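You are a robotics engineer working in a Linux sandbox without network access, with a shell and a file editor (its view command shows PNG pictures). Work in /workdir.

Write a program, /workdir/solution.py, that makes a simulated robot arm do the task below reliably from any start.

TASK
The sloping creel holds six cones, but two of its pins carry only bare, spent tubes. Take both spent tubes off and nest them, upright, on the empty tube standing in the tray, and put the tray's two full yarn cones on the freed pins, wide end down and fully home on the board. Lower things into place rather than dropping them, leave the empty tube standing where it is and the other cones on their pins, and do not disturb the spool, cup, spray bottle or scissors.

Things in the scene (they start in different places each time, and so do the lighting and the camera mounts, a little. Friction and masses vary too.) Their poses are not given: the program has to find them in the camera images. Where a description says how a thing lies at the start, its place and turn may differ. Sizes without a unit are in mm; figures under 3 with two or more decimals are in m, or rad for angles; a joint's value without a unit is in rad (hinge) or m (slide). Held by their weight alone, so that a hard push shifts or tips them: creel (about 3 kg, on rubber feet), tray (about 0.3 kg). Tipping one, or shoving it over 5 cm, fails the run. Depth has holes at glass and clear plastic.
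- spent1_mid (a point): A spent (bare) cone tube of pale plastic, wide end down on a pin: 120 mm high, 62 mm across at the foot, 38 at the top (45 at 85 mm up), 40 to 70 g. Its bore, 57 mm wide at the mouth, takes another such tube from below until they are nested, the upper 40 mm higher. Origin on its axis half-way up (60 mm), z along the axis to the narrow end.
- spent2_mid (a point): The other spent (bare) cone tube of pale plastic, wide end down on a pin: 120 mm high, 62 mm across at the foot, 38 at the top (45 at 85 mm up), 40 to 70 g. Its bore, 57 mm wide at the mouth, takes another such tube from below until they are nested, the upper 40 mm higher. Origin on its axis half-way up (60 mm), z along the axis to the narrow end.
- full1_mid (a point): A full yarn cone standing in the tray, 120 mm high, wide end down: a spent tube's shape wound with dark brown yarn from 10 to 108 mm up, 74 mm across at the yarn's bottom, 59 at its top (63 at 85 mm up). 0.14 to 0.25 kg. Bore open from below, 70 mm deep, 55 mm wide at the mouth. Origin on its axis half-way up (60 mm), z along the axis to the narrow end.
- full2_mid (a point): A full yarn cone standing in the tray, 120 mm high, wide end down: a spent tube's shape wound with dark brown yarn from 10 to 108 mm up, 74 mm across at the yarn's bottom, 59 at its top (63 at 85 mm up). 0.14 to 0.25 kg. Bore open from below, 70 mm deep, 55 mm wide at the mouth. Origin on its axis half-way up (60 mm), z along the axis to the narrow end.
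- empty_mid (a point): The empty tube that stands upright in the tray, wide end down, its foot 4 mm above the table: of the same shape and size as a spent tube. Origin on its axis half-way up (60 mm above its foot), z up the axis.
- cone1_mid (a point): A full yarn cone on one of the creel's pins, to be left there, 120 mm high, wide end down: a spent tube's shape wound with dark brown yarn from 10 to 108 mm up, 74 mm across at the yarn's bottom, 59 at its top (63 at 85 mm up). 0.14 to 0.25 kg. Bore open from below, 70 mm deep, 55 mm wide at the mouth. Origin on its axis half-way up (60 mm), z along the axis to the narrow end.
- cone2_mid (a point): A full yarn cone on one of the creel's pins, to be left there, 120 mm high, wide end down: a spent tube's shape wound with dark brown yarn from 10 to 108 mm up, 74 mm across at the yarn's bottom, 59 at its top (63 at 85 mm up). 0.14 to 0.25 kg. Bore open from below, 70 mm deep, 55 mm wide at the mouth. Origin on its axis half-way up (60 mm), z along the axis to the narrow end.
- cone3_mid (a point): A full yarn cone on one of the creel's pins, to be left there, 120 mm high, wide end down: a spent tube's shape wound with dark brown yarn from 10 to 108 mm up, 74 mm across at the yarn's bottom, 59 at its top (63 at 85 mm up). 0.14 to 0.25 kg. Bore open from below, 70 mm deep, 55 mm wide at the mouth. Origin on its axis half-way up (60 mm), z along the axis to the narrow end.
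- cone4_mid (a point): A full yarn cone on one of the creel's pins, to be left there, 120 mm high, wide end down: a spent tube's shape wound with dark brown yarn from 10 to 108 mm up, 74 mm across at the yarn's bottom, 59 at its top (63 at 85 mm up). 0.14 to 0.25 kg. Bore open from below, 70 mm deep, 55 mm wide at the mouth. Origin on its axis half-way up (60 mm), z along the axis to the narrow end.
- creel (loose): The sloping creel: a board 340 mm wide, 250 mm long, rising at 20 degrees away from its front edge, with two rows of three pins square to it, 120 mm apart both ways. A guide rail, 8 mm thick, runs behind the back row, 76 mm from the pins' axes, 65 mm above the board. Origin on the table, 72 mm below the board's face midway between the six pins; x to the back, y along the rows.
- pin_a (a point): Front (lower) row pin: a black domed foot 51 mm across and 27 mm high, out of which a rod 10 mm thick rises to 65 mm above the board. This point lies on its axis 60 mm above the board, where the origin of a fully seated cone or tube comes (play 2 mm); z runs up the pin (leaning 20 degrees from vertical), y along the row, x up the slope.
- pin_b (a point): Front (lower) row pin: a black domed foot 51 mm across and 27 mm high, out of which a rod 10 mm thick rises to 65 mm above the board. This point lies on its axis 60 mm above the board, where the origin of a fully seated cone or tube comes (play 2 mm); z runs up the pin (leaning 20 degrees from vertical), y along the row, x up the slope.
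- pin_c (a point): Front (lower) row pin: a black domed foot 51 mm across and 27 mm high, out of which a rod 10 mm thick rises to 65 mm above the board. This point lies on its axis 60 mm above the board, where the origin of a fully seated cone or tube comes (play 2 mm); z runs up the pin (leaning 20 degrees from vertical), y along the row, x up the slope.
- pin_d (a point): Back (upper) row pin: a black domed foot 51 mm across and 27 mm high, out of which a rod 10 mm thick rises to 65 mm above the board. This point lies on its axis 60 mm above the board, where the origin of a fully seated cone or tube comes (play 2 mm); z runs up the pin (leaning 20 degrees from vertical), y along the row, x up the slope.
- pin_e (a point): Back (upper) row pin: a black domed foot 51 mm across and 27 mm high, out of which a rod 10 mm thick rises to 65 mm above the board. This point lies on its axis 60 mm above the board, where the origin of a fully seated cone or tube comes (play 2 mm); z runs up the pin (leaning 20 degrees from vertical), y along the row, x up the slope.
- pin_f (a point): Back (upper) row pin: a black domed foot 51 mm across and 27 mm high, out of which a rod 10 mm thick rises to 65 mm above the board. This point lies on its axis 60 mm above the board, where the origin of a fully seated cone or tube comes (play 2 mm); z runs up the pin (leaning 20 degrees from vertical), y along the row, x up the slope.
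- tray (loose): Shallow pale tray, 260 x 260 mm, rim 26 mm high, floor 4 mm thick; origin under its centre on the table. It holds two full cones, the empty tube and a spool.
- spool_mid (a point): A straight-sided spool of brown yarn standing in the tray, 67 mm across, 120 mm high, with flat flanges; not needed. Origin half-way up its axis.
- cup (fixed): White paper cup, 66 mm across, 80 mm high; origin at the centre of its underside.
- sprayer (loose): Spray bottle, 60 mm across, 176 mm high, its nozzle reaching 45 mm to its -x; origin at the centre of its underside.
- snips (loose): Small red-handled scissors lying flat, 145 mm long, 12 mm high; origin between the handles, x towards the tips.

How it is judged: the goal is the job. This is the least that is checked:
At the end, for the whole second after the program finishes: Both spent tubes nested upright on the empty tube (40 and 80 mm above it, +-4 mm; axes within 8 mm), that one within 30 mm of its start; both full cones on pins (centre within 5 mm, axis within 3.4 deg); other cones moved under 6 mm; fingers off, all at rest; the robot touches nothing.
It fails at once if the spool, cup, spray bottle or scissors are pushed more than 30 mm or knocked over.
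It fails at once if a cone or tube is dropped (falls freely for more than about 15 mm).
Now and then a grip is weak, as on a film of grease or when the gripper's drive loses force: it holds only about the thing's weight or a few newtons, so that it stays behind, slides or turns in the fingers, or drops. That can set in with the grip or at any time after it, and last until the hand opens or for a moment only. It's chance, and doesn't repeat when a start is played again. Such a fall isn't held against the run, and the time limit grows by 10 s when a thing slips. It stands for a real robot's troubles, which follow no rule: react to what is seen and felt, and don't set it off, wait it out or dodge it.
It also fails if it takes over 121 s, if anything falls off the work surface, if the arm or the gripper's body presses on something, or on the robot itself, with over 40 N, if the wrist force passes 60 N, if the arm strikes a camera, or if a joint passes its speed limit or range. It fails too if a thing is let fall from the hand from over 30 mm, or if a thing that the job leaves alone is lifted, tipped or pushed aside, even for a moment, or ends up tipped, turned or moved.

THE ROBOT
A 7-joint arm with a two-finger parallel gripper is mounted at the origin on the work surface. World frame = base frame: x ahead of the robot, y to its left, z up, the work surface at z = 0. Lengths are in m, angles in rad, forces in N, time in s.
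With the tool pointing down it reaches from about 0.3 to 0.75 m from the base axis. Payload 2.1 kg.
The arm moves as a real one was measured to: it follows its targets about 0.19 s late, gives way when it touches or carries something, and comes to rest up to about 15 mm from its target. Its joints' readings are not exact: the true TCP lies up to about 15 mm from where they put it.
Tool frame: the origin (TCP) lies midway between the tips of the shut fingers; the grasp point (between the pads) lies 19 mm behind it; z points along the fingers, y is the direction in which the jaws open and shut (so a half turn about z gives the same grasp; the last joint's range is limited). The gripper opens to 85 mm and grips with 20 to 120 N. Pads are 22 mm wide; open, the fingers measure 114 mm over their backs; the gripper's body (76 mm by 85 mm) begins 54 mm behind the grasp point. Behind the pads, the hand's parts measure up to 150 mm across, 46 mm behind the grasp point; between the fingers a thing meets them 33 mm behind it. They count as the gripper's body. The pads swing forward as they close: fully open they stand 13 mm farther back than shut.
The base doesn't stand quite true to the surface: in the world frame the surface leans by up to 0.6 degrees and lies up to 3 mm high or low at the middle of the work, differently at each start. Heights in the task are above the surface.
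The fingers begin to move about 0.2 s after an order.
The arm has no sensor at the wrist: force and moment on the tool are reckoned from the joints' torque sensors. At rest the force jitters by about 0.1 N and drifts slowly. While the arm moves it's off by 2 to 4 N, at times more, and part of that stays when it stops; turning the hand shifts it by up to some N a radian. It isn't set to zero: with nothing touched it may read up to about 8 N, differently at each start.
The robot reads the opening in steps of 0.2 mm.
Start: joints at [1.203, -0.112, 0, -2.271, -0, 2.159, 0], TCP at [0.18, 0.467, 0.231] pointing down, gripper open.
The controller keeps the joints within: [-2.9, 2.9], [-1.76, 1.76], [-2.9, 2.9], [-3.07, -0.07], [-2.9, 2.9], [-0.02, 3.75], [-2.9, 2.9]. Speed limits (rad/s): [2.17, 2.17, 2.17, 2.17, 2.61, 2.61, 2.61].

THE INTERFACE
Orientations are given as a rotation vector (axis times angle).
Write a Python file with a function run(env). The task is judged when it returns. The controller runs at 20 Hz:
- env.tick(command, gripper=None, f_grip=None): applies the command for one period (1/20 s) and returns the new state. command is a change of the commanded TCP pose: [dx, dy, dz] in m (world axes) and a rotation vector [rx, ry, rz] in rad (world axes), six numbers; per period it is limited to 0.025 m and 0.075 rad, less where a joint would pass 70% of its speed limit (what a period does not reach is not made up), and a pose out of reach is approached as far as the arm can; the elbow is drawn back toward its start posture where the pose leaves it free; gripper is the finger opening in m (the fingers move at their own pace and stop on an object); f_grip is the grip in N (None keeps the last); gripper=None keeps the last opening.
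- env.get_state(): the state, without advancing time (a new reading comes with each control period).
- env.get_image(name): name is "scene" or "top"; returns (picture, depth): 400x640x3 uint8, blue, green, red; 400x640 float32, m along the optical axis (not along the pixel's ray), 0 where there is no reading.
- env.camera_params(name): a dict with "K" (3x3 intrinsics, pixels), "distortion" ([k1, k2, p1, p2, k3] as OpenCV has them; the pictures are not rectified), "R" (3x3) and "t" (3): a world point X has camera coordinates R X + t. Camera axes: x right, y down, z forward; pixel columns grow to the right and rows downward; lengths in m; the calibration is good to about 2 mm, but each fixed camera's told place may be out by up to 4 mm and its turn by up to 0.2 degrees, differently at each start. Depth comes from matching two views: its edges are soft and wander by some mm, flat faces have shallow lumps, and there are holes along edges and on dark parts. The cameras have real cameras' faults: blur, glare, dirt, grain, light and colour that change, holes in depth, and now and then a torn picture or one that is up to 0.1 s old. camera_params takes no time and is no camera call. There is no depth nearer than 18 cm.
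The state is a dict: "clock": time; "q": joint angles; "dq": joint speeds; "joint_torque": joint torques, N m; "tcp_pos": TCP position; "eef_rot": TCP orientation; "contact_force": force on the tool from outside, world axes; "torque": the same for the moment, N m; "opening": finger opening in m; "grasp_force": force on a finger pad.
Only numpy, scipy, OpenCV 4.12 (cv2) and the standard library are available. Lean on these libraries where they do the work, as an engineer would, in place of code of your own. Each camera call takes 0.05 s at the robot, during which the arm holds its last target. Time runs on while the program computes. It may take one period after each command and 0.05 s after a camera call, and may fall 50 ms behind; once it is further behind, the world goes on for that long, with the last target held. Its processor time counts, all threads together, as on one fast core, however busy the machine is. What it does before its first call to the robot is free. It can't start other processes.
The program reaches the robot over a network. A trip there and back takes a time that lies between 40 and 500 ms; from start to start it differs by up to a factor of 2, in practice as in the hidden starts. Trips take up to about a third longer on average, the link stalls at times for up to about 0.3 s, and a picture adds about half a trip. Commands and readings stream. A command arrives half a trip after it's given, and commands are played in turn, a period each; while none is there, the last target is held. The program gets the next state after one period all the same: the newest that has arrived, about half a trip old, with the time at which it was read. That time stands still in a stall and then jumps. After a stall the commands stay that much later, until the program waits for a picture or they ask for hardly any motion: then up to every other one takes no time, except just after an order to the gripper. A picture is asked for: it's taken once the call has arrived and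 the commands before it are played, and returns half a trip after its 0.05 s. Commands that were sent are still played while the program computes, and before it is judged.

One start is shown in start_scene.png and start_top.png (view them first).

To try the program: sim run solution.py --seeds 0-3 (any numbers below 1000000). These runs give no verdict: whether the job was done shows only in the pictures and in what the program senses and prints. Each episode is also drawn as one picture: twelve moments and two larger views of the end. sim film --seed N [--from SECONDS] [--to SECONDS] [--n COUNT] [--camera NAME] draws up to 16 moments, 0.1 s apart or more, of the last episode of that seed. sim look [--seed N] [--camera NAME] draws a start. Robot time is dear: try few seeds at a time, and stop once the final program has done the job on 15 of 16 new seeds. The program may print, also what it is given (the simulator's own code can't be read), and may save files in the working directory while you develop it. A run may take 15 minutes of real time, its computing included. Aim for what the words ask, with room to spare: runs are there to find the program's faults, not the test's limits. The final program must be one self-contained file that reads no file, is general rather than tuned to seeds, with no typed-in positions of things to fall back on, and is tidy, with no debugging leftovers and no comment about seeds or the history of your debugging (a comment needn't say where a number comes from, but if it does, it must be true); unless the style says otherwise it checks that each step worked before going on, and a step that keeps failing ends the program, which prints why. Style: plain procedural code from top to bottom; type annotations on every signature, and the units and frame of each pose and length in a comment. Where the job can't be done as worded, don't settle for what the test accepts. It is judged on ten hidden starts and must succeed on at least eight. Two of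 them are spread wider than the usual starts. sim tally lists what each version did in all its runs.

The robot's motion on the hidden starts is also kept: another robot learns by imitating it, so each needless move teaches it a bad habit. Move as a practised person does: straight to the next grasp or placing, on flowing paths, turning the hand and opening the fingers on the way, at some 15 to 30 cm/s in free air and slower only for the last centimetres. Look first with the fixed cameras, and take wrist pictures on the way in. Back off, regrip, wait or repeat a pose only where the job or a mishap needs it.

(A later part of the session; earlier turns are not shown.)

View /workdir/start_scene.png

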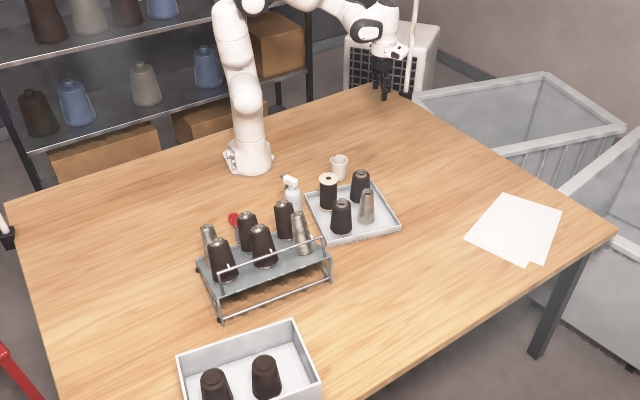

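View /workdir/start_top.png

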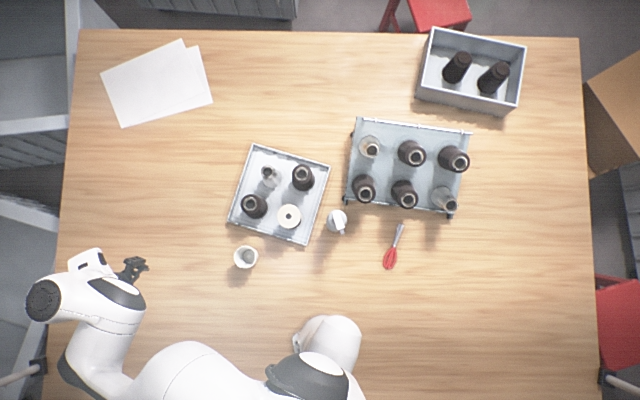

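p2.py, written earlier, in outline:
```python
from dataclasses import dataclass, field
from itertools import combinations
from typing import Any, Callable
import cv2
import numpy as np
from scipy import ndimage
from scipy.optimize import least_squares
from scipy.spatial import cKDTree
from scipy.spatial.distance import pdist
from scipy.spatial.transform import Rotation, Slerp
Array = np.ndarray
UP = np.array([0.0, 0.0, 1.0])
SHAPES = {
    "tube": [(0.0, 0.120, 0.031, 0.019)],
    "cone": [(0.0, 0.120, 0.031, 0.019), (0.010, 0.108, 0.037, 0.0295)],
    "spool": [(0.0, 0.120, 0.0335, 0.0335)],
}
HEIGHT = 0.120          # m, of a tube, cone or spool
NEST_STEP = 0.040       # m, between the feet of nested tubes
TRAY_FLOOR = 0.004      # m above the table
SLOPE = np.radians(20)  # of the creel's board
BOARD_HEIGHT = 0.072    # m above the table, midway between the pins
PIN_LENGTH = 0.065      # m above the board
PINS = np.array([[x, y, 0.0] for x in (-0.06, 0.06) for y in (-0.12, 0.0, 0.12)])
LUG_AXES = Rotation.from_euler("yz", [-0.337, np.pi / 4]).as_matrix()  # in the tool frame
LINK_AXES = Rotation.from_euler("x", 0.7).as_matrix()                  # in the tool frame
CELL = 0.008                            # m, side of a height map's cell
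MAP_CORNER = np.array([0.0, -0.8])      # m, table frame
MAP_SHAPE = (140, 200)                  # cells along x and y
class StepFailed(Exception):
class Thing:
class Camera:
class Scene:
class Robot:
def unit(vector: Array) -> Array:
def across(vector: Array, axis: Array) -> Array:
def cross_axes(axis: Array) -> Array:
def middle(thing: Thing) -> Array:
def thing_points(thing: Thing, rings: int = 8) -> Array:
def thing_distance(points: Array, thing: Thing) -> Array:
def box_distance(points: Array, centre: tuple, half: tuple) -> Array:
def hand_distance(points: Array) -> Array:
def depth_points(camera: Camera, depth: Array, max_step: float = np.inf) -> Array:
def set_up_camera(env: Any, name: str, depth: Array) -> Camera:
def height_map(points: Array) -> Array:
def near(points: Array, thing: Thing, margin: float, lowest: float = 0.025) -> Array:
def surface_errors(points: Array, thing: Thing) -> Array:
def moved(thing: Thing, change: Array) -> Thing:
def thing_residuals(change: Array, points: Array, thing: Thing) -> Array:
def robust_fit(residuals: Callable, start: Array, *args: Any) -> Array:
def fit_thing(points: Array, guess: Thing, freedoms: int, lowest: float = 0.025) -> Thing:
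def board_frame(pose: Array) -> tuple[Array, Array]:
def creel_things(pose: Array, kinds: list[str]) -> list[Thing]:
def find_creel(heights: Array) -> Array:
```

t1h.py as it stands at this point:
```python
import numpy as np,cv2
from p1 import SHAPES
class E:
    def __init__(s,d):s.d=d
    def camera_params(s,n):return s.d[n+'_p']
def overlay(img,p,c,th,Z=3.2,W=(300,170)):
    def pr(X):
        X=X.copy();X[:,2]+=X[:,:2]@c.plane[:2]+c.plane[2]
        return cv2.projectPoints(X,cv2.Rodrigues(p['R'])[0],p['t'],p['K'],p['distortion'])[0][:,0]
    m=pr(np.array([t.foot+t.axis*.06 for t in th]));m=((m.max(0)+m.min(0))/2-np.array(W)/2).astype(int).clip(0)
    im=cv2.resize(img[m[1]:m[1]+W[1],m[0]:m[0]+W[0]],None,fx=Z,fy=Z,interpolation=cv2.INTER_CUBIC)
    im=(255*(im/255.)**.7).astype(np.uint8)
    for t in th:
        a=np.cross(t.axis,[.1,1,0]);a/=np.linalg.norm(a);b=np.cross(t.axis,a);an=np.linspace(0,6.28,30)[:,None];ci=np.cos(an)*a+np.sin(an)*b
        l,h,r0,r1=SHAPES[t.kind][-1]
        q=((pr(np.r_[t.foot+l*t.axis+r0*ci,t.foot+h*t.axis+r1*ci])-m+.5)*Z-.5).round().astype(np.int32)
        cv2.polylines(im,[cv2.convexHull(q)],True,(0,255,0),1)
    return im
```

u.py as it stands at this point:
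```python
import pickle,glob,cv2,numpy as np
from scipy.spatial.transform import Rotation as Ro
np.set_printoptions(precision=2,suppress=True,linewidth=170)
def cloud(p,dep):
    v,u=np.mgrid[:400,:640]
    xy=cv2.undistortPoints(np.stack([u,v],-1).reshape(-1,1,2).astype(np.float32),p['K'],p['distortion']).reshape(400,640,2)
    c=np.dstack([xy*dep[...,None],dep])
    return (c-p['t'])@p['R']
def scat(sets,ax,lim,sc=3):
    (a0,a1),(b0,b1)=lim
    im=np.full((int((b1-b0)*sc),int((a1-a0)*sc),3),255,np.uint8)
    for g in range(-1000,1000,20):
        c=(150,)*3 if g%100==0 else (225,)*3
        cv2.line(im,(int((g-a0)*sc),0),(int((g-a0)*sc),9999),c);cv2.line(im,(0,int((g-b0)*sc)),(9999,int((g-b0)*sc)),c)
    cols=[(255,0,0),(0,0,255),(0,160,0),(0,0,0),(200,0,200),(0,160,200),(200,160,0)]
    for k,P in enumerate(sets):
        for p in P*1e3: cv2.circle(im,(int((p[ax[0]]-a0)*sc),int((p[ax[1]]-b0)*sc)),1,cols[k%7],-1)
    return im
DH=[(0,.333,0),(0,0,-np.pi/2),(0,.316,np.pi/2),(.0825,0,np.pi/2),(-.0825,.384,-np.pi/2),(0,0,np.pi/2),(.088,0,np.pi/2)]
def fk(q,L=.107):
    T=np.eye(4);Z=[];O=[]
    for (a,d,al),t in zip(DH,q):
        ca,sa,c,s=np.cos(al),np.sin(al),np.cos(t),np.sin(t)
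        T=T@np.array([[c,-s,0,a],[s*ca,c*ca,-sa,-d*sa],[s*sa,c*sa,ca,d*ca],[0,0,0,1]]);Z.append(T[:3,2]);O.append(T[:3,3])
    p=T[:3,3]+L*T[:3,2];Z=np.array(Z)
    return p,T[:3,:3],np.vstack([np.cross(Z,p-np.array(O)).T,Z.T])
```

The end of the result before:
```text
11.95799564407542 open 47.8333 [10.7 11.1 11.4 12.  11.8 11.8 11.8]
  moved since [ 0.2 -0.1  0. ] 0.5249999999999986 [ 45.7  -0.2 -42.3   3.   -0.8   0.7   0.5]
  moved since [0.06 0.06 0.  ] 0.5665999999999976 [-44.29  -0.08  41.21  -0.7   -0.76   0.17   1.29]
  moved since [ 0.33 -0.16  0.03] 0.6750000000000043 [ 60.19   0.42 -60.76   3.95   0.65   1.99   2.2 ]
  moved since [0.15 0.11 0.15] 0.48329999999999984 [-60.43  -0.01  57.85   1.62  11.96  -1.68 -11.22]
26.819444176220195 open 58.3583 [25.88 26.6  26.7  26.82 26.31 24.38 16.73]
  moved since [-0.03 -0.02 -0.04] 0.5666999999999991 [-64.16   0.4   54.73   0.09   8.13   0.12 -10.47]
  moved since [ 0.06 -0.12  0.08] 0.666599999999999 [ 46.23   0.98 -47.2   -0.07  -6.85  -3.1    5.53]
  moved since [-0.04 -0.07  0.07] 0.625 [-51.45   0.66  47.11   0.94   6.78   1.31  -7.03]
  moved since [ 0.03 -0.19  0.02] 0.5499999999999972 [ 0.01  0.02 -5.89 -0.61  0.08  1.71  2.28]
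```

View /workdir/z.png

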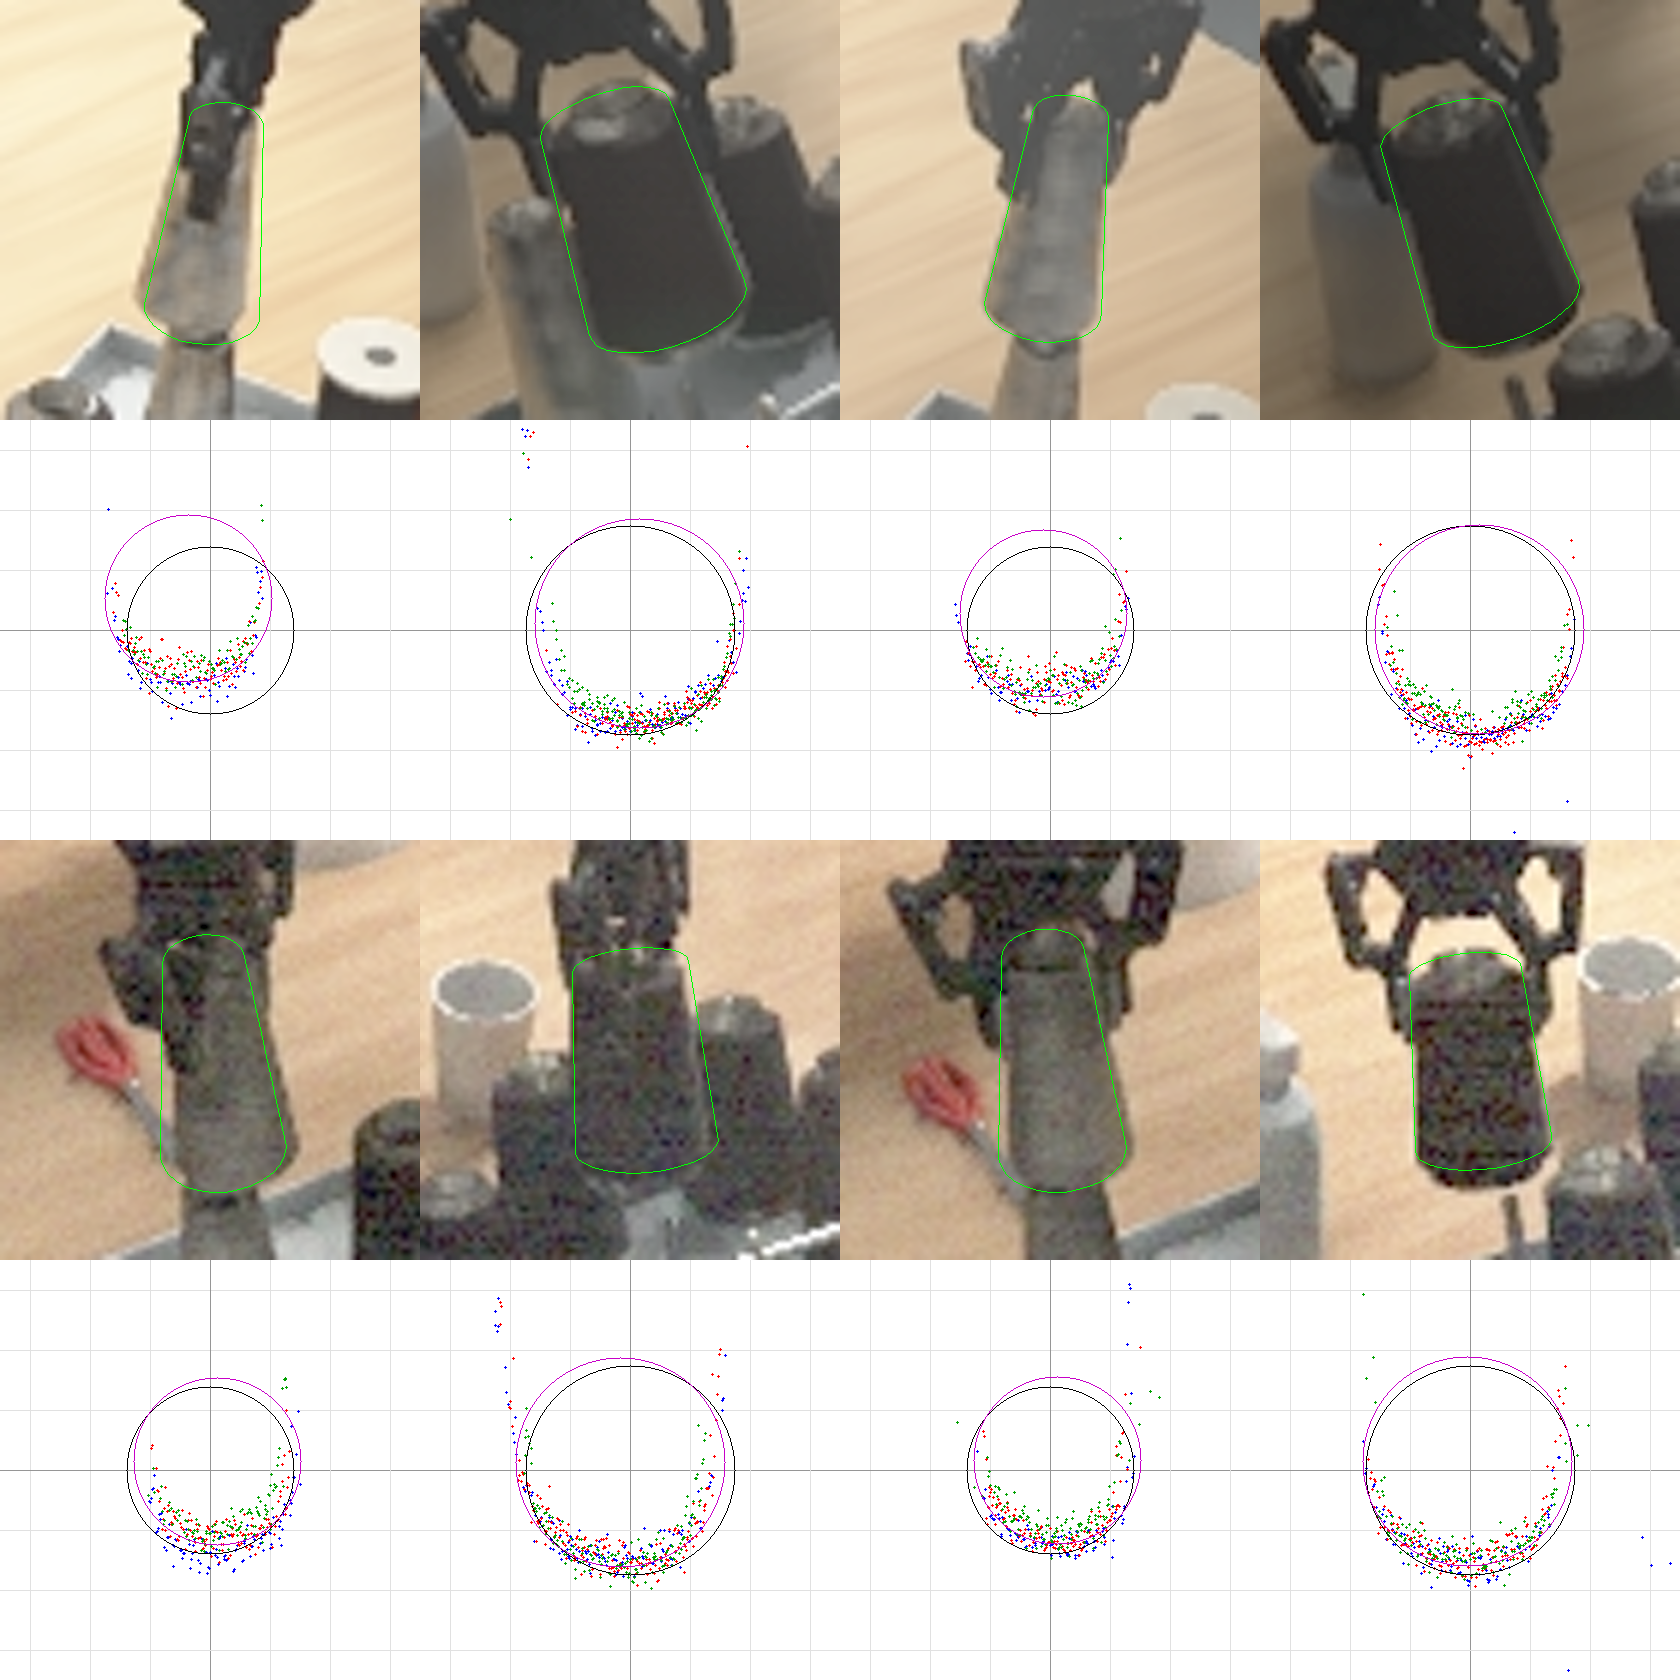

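```bash
cd /workdir; cat > t5.py <<'E'
from p2 import *
from t1h import *
import pickle,glob
np.set_printoptions(precision=1,suppress=True,linewidth=200)
rows=[]
for f in sorted(glob.glob('data/r*.pkl'))[:2]:
    d=pickle.load(open(f,'rb'));sc=survey(E(d),*d['dbg']['d0']);c=sc.camera;row=[]
    n=np.r_[-c.plane[:2],1];ex=(c.plane[2]-c.centre@n)/(c.rays@n)
    for dep in(d['dbg']['d0'][1],d['shots'][0]['depth'],d['shots'][5]['depth']):
        e=dep*c.scale-ex;v=(abs(e)<.03).astype(float);e=cv2.GaussianBlur(e*v,(0,0),3)/(cv2.GaussianBlur(v,(0,0),3)+1e-6)
        im=cv2.applyColorMap(np.clip(128+e*12800,0,255).astype(np.uint8),cv2.COLORMAP_JET);im[v==0]=0;row.append(im)
    rows.append(np.hstack(row))
    r=Robot(None,None,np.zeros(3),None,None,None,np.zeros(3),None)
    for s in d['shots']:
        r.state=s['s'];P=depth_points(c,s['depth']);locate_hand(r,P);R=Rotation.from_rotvec(r.state['eef_rot'])
        Q=P-r.state['tcp_pos'];l=R.apply(Q-r.offset,inverse=True);Q=Q[(hand_distance(l)<.015)&(l[:,2]>-.235)&(l[:,2]<(-.02 if r.state['opening']>.08 else -.115))]
        x=robust_fit(lambda v:hand_residuals(v[:3],Q,Rotation.from_rotvec(v[3:]*5)*R),np.r_[r.offset,0,0,0])
        print(s['ph'],r.state['tcp_pos']*1e3,r.offset*1e3,x[:3]*1e3,np.degrees(x[3:]*5))
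cv2.imwrite('z.png',np.vstack(rows))
E
python3 t5.py | grep -v ^hand
cat > a3.py <<'E'
from u import *
from scipy.optimize import least_squares
from scipy.signal import lfilter
LT=.107+.1734
out=[]
for f in sorted(glob.glob('data/r*.pkl'))[:2]:
    d=pickle.load(open(f,'rb'));L=d['log'];G=lambda k:np.array([l[k] for l in L])
    print(np.diff(G('clock'))[100:160])
    cmd=G('cmd');p=G('tcp_pos');print([ (n,round(np.linalg.norm(p[n:]-cmd[:-n],axis=1).mean()*1e3,1)) for n in range(6,16)])
    # static errors
    for i in range(1,len(L)):
        if L[i]['ph']!=L[i-1]['ph'] and L[i]['ph'] in('down','close','lower'):
            j=i if L[i]['ph']!='close' else i+12
            k=i-1
            e=np.r_[p[j]-cmd[k],(Ro.from_rotvec(L[j]['eef_rot'])*Ro.from_rotvec(L[k]['cmd_rot']).inv()).as_rotvec()]
            print(L[i]['ph'],p[j],e*1e3,np.sign(L[j]['q']-L[j-12]['q']))
E
python3 a3.py
```

View /workdir/z.png

```text
hover [ 547.2 -284.8  217.7] [-4.  10.6  3.1] [-0.8 14.4  3.7] [ 1.2 -1.3  1.4]
hover2 [559.4 310.9 216.4] [-6.4  5.2  3.7] [-7.7  4.4  4.5] [-0.2  0.3  8. ]
hover [558.6 222.  142.5] [-5.5  6.9  3.9] [-7.   2.9  4.8] [-1.1  0.4  3. ]
hover2 [ 531.8 -287.1  239.2] [-4.   7.5  1.8] [-2.1  9.7  3. ] [ 0.9 -0.6 -0.5]
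hover [ 436.6 -306.7  183.3] [-5.2  7.7  1.3] [-3.7  8.3  2. ] [ 0.4 -0.5 -0.7]
hover2 [558.9 314.4 259. ] [-6.7  6.2  3.7] [-11.   13.3   5.9] [ 2.1  1.4 -1.6]
hover [663.4 266.9 140.2] [-6.3  7.6  2. ] [-9.6  9.3  2.9] [ 0.5  1.3 -2. ]
hover2 [ 425.  -296.3  202.1] [-3.8  7.3  0.6] [-4.2  5.4  0. ] [-0.3  0.2 -1.1]
leave [ 425.5 -314.4  232.3] [-4.7  7.   0.6] [-3.8 11.4  2.3] [ 1.3 -0.5  1.2]
hover [554.4 158.7 220. ] [-0.4  2.9  1.5] [-0.3  2.7  1.6] [-1.2  0.1  3.6]
hover2 [ 422.1 -265.7  222.9] [3.7 0.7 6.1] [5.8 4.7 5.8] [ 1.2 -0.5  4.1]
hover [ 423.5 -165.4  140. ] [3.5 0.3 2.7] [ 1.  -0.1  3.3] [-0.1  0.8  2.8]
hover2 [541.  163.5 241.7] [-0.1  3.   3.4] [-3.5  8.7  3.4] [0.7 1.  4.4]
hover [444.8  61.2 183.1] [-0.   2.1  1.6] [ 0.1 -0.8  1.3] [-0.8  0.1 -0.6]
hover2 [ 423.  -268.8  255.1] [5.8 2.1 5. ] [7.7 3.1 4.9] [ 0.3 -0.6  0.9]
hover [ 515.6 -182.7  136.1] [4.1 0.7 2.6] [3.8 2.  2.8] [ 0.4  0.2 -1.4]
hover2 [426.   52.3 196.8] [-1.1  1.4  4.6] [8.9 2.5 7.9] [-0.5 -3.3  2.3]
leave [436.9  56.8 224.6] [-0.8  2.2  4.2] [-1.9  1.9  3.9] [ 0.2  0.4 -0.8]
[0.05 0.04 0.04 0.09 0.05 0.05 0.04 0.05 0.03 0.02 0.05 0.1  0.04 0.07 0.05 0.03 0.05 0.06 0.07 0.05 0.02 0.05 0.07 0.04 0.04 0.05 0.05 0.06 0.05 0.06 0.05 0.05 0.04
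 0.05 0.05 0.05 0.06 0.06 0.05 0.02 0.05 0.06 0.05 0.08 0.04 0.05 0.06 0.05 0.05 0.05 0.05 0.04 0.05 0.03 0.05 0.06 0.07 0.05 0.04 0.05]
[(6, np.float64(27.0)), (7, np.float64(22.5)), (8, np.float64(18.2)), (9, np.float64(14.1)), (10, np.float64(11.2)), (11, np.float64(10.6)), (12, np.float64(12.2)), (13, np.float64(14.9)), (14, np.float64(18.4)), (15, np.float64(22.4))]
down [ 0.55 -0.29  0.22] [-2.81  1.7  -3.77 -1.77  9.65 -8.28] [-1.  1.  1.  1.  1.  1. -1.]
close [ 0.57 -0.29  0.16] [-2.36  5.43 -2.44 16.9   8.07 -6.5 ] [-1. -1.  1.  1.  1.  1. -1.]
lower [0.56 0.31 0.22] [-0.26 -1.71 -5.18  4.55 -3.99  9.31] [ 1.  1. -1.  1. -1. -1.  1.]
down [0.56 0.22 0.14] [  1.26  -2.67   0.16 -25.7    4.69  -6.69] [-1.  1. -1. -1.  1.  1. -1.]
close [0.56 0.22 0.08] [  1.33  -2.46   1.98 -23.27   2.74  -5.86] [-1.  1.  1. -1.  1.  1. -1.]
lower [ 0.53 -0.29  0.24] [-4.77  1.46 -7.69 -0.31 33.   -1.73] [-1.  1.  1. -1.  1.  1. -1.]
down [ 0.44 -0.31  0.18] [-2.28 -0.81 -0.21  6.5  20.71 -0.01] [-1. -1. -1. -1.  1.  1. -1.]
close [ 0.46 -0.3   0.12] [-4.52  4.67 -0.31  4.71 17.24  5.52] [-1.  1.  1.  1.  1.  1.  1.]
lower [0.56 0.31 0.26] [-0.78 -2.97 -6.15 -4.68  2.19  6.4 ] [ 1.  1. -1.  1. -1. -1.  1.]
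down [0.66 0.27 0.14] [ -4.54  -6.22  -1.1  -27.27   3.2   -8.74] [-1.  1. -1.  1.  1.  1. -1.]
close [0.67 0.27 0.08] [ -0.12  -4.35   0.08 -29.81   3.21  -6.92] [-1. -1. -1. -1.  1.  1. -1.]
lower [ 0.43 -0.3   0.2 ] [-4.04  2.91 -4.23  2.69 23.92  0.37] [-1.  1.  1. -1.  1.  1. -1.]
[0.07 0.05 0.05 0.05 0.03 0.05 0.03 0.05 0.06 0.05 0.02 0.04 0.05 0.09 0.07 0.04 0.04 0.05 0.06 0.05 0.05 0.05 0.04 0.06 0.05 0.06 0.05 0.04 0.05 0.04 0.05 0.04 0.05
 0.07 0.05 0.06 0.05 0.03 0.05 0.03 0.03 0.05 0.09 0.03 0.05 0.06 0.05 0.01 0.1  0.05 0.05 0.06 0.05 0.05 0.05 0.02 0.05 0.07 0.05 0.05]
[(6, np.float64(27.2)), (7, np.float64(23.8)), (8, np.float64(20.3)), (9, np.float64(16.9)), (10, np.float64(13.7)), (11, np.float64(11.0)), (12, np.float64(9.7)), (13, np.float64(9.8)), (14, np.float64(11.4)), (15, np.float64(13.9))]
down [0.55 0.16 0.22] [-6.12 -1.27 -2.34  1.44 18.08  8.9 ] [-1.  1.  1.  1. -1.  1.  1.]
close [0.59 0.16 0.16] [-6.34 -1.32 -1.04  1.53 19.91  3.85] [-1.  1.  1.  1. -1.  1.  1.]
lower [ 0.42 -0.27  0.22] [-5.89  1.95 -1.66 -9.96 17.49 -6.84] [-1.  1.  1.  1.  1.  1. -1.]
down [ 0.42 -0.17  0.14] [-1.52 -2.94  0.47 -4.14 17.23 19.71] [ 1.  1.  1. -1.  1.  1.  1.]
close [ 0.43 -0.16  0.08] [ 1.39  1.6   2.03 18.61  4.04  5.51] [ 1.  1. -1.  1. -1.  1.  1.]
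lower [0.54 0.16 0.24] [-7.04 -1.84 -5.87  4.33 23.11  5.81] [ 1.  1. -1.  1. -1.  1.  1.]
down [0.44 0.06 0.18] [ -1.05   2.11   0.41   8.87  15.88 -17.68] [-1. -1. -1. -1. -1.  1. -1.]
close [0.46 0.05 0.12] [-5.79 -1.36 -0.53 -3.61 14.19  4.94] [-1.  1.  1.  1. -1.  1.  1.]
lower [ 0.42 -0.27  0.26] [ -1.98  -1.12  -3.95 -21.37   4.88  -7.26] [-1.  1.  1.  1.  1. -1. -1.]
down [ 0.52 -0.18  0.14] [-5.39  0.61 -1.23  2.81 11.24 17.54] [1. 1. 1. 1. 1. 1. 1.]
close [ 0.52 -0.18  0.08] [-4.48  4.57 -0.21 24.05  6.04  6.28] [ 1. -1. -1.  1. -1.  1.  1.]
lower [0.43 0.05 0.2 ] [-2.54 -1.7  -6.34 -7.95 32.79 11.33] [ 1. -1.  1. -1.  1.  1.  1.]
```

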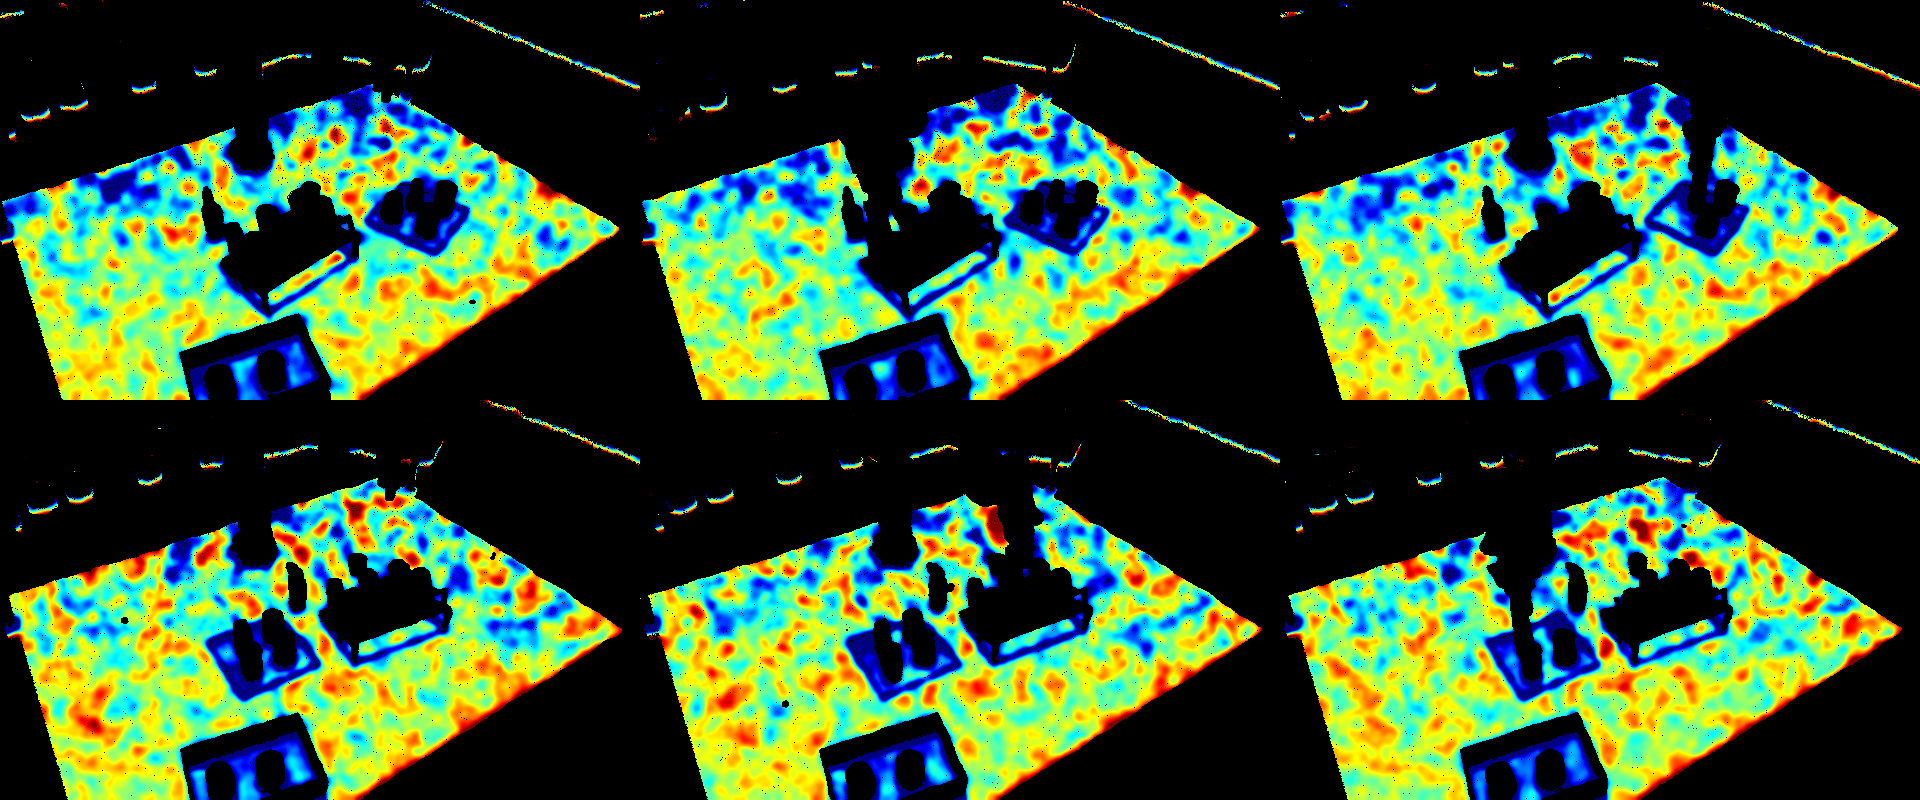

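```bash
cd /workdir; cat > a4.py <<'E'
from u import *
from scipy.optimize import least_squares
from scipy.signal import lfilter
LT=.107+.1734
runs=[]
for f in sorted(glob.glob('data/r*.pkl'))[:2]:
    d=pickle.load(open(f,'rb'));L=d['log'];G=lambda k:np.array([l[k] for l in L]);n=len(L)
    cmd,cr=G('cmd'),G('cmd_rot');q=L[0]['q'].copy();Q=[];Js=[];shots={s['i'] for s in d['shots']}
    for i in range(n):
        for it in range(2):
            x,R,J=fk(q,LT);e=np.r_[cmd[i]-x,(Ro.from_rotvec(cr[i])*Ro.from_matrix(R).inv()).as_rotvec()];Ji=np.linalg.pinv(J)
            q=q+Ji@e-(it==0)*.025*(np.eye(7)-Ji@J)[:,2]*q[2]
        Q.append(q);Js.append(J)
    Q=np.array(Q);Js=np.array(Js);p=G('tcp_pos');ph=G('ph');D=12 if len(runs) else 11
    print(np.std(Q[:-D]-G('q')[D:],0))
    v=np.gradient(cmd,axis=0)*20;rows=[]
    for i in range(20,n-D-1):
        if ph[i] not in('down','lower','settle') or ph[i-4] not in('down','lower','settle'):continue
        e=np.r_[p[i+D]-cmd[i],(Ro.from_rotvec(L[i+D]['eef_rot'])*Ro.from_rotvec(cr[i]).inv()).as_rotvec()]
        ax=Ro.from_rotvec(cr[i]).as_matrix();W=np.zeros((5,6));W[:2,:3]=ax.T[:2];W[2:4,3:]=ax.T[:2]*.1;W[4,:3]=ax.T[2]*(np.linalg.norm(v[i])<.005)
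        if L[i+D]['grasp_force']>1 and ph[i]!='lower':continue
        m=0 if ph[i]!='lower' else (.55 if L[i]['opening']<.05 else 2.)
        rows.append((i,W,e,m))
    runs.append((Q,Js,rows))
def S(Q,w,mode):
    s=np.zeros(7);o=[s]
    for dq in np.diff(Q,axis=0):
        s=np.clip(s+dq/w,-1,1) if mode==0 else s+(np.sign(dq)-s)*(1-np.exp(-abs(dq)/w));o.append(s)
    return np.array(o)
Kq=np.diag([40,30,50,25,35,25,10.])
for kx in(0,1,2):
 for mode in(0,1):
  for w in(.003,.01,.02,.04):
    A=[];b=[]
    for Q,Js,rows in runs:
        s=S(Q,w,mode)
        for i,W,e,m in rows:
            J=Js[i];C=J@np.linalg.inv(Kq+kx*J.T@np.diag([400,400,400,15,15,15.])@J)
            A.append(W@np.c_[-C*s[i],-C@J[2]*m,-C@J[2]]);b.append(W@e)
    A=np.vstack(A);b=np.concatenate(b);c=np.linalg.lstsq(A,b)[0]
    print(kx,mode,w,c,np.sqrt((b.reshape(-1,5)**2).mean(0))*1e3,(A@c-b).reshape(-1,5).std(0)*1e3)
E
python3 a4.py
```

```text
[0.12 0.04 0.12 0.03 0.06 0.02 0.05]
[0.06 0.03 0.06 0.03 0.03 0.02 0.03]
0 0 0.003 [  0.06   0.09   0.01   0.12   0.69   0.29 145.89   0.06   0.08] [4.91 3.86 1.55 1.59 0.36] [1.63 1.09 0.53 0.55 0.92]
0 0 0.01 [ 0.05  0.13 -0.01  0.13  0.73  0.26 23.95  0.07  0.12] [4.91 3.86 1.55 1.59 0.36] [1.19 0.96 0.55 0.51 0.94]
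0 0 0.02 [   0.06    0.18   -0.02    0.13    0.76    0.23 -103.      0.09    0.17] [4.91 3.86 1.55 1.59 0.36] [1.17 1.06 0.5  0.51 0.83]
0 0 0.04 [   0.07    0.21   -0.06    0.12    0.76    0.17 -179.      0.1     0.23] [4.91 3.86 1.55 1.59 0.36] [1.59 1.61 0.65 0.53 0.82]
0 1 0.003 [  0.09   0.1    0.04   0.14   0.7    0.3  170.95   0.06   0.09] [4.91 3.86 1.55 1.59 0.36] [1.67 0.99 0.52 0.55 0.89]
0 1 0.01 [  0.07   0.11   0.01   0.15   0.75   0.32 127.02   0.07   0.08] [4.91 3.86 1.55 1.59 0.36] [1.21 0.92 0.53 0.51 0.9 ]
0 1 0.02 [ 0.07  0.11 -0.01  0.16  0.8   0.3  30.68  0.08  0.09] [4.91 3.86 1.55 1.59 0.36] [1.09 1.04 0.51 0.51 0.88]
0 1 0.04 [   0.09    0.16   -0.03    0.15    0.87    0.25 -118.14    0.09    0.15] [4.91 3.86 1.55 1.59 0.36] [1.37 1.37 0.56 0.5  0.84]
1 0 0.003 [ 0.65  0.67 -0.02  0.98  1.62  1.13 -0.37  0.92  1.74] [4.91 3.86 1.55 1.59 0.36] [1.5  1.76 0.5  0.73 0.79]
1 0 0.01 [ 0.44  0.83 -0.36  1.07  1.66  0.93 -0.32  1.04  2.01] [4.91 3.86 1.55 1.59 0.36] [1.06 1.6  0.41 0.6  0.63]
1 0 0.02 [ 0.32  0.87 -0.58  1.09  1.62  0.79 -0.19  1.32  2.27] [4.91 3.86 1.55 1.59 0.36] [1.21 1.57 0.39 0.48 0.39]
1 0 0.04 [ 0.22  0.9  -0.89  0.94  1.59  0.65 -0.02  1.68  2.59] [4.91 3.86 1.55 1.59 0.36] [1.65 1.76 0.59 0.46 0.4 ]
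1 1 0.003 [ 0.78  0.68  0.12  1.04  1.67  1.18 -0.37  0.84  1.72] [4.91 3.86 1.55 1.59 0.36] [1.56 1.69 0.5  0.76 0.79]
1 1 0.01 [ 0.61  0.87 -0.19  1.2   1.76  1.05 -0.41  0.91  1.96] [4.91 3.86 1.55 1.59 0.36] [1.11 1.49 0.41 0.59 0.69]
1 1 0.02 [ 0.46  0.91 -0.5   1.24  1.8   0.92 -0.34  1.11  2.21] [4.91 3.86 1.55 1.59 0.36] [1.1  1.51 0.33 0.5  0.5 ]
1 1 0.04 [ 0.41  0.91 -0.81  1.15  1.83  0.79 -0.24  1.4   2.46] [4.91 3.86 1.55 1.59 0.36] [1.42 1.64 0.44 0.46 0.38]
2 0 0.003 [ 1.13  1.37 -0.04  1.37  2.03  1.44 -0.69  2.01  3.57] [4.91 3.86 1.55 1.59 0.36] [1.61 2.03 0.52 0.83 1.03]
2 0 0.01 [ 0.81  1.6  -0.55  1.55  2.01  1.24 -0.63  2.06  4.11] [4.91 3.86 1.55 1.59 0.36] [1.17 1.83 0.45 0.77 0.79]
2 0 0.02 [ 0.58  1.62 -1.01  1.59  1.9   1.1  -0.46  2.59  4.57] [4.91 3.86 1.55 1.59 0.36] [1.29 1.77 0.42 0.68 0.5 ]
2 0 0.04 [ 0.42  1.6  -1.58  1.36  1.77  0.96 -0.23  3.4   5.06] [4.91 3.86 1.55 1.59 0.36] [1.71 1.89 0.63 0.65 0.46]
2 1 0.003 [ 1.34  1.4   0.18  1.42  2.09  1.48 -0.69  1.92  3.48] [4.91 3.86 1.55 1.59 0.36] [1.7  1.99 0.53 0.85 1.03]
2 1 0.01 [ 1.12  1.7  -0.29  1.7   2.21  1.35 -0.78  1.84  4.01] [4.91 3.86 1.55 1.59 0.36] [1.27 1.74 0.42 0.72 0.87]
2 1 0.02 [ 0.85  1.74 -0.84  1.8   2.2   1.22 -0.7   2.18  4.45] [4.91 3.86 1.55 1.59 0.36] [1.21 1.71 0.36 0.68 0.63]
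2 1 0.04 [ 0.73  1.69 -1.42  1.67  2.14  1.09 -0.54  2.84  4.89] [4.91 3.86 1.55 1.59 0.36] [1.49 1.8  0.52 0.67 0.48]
```

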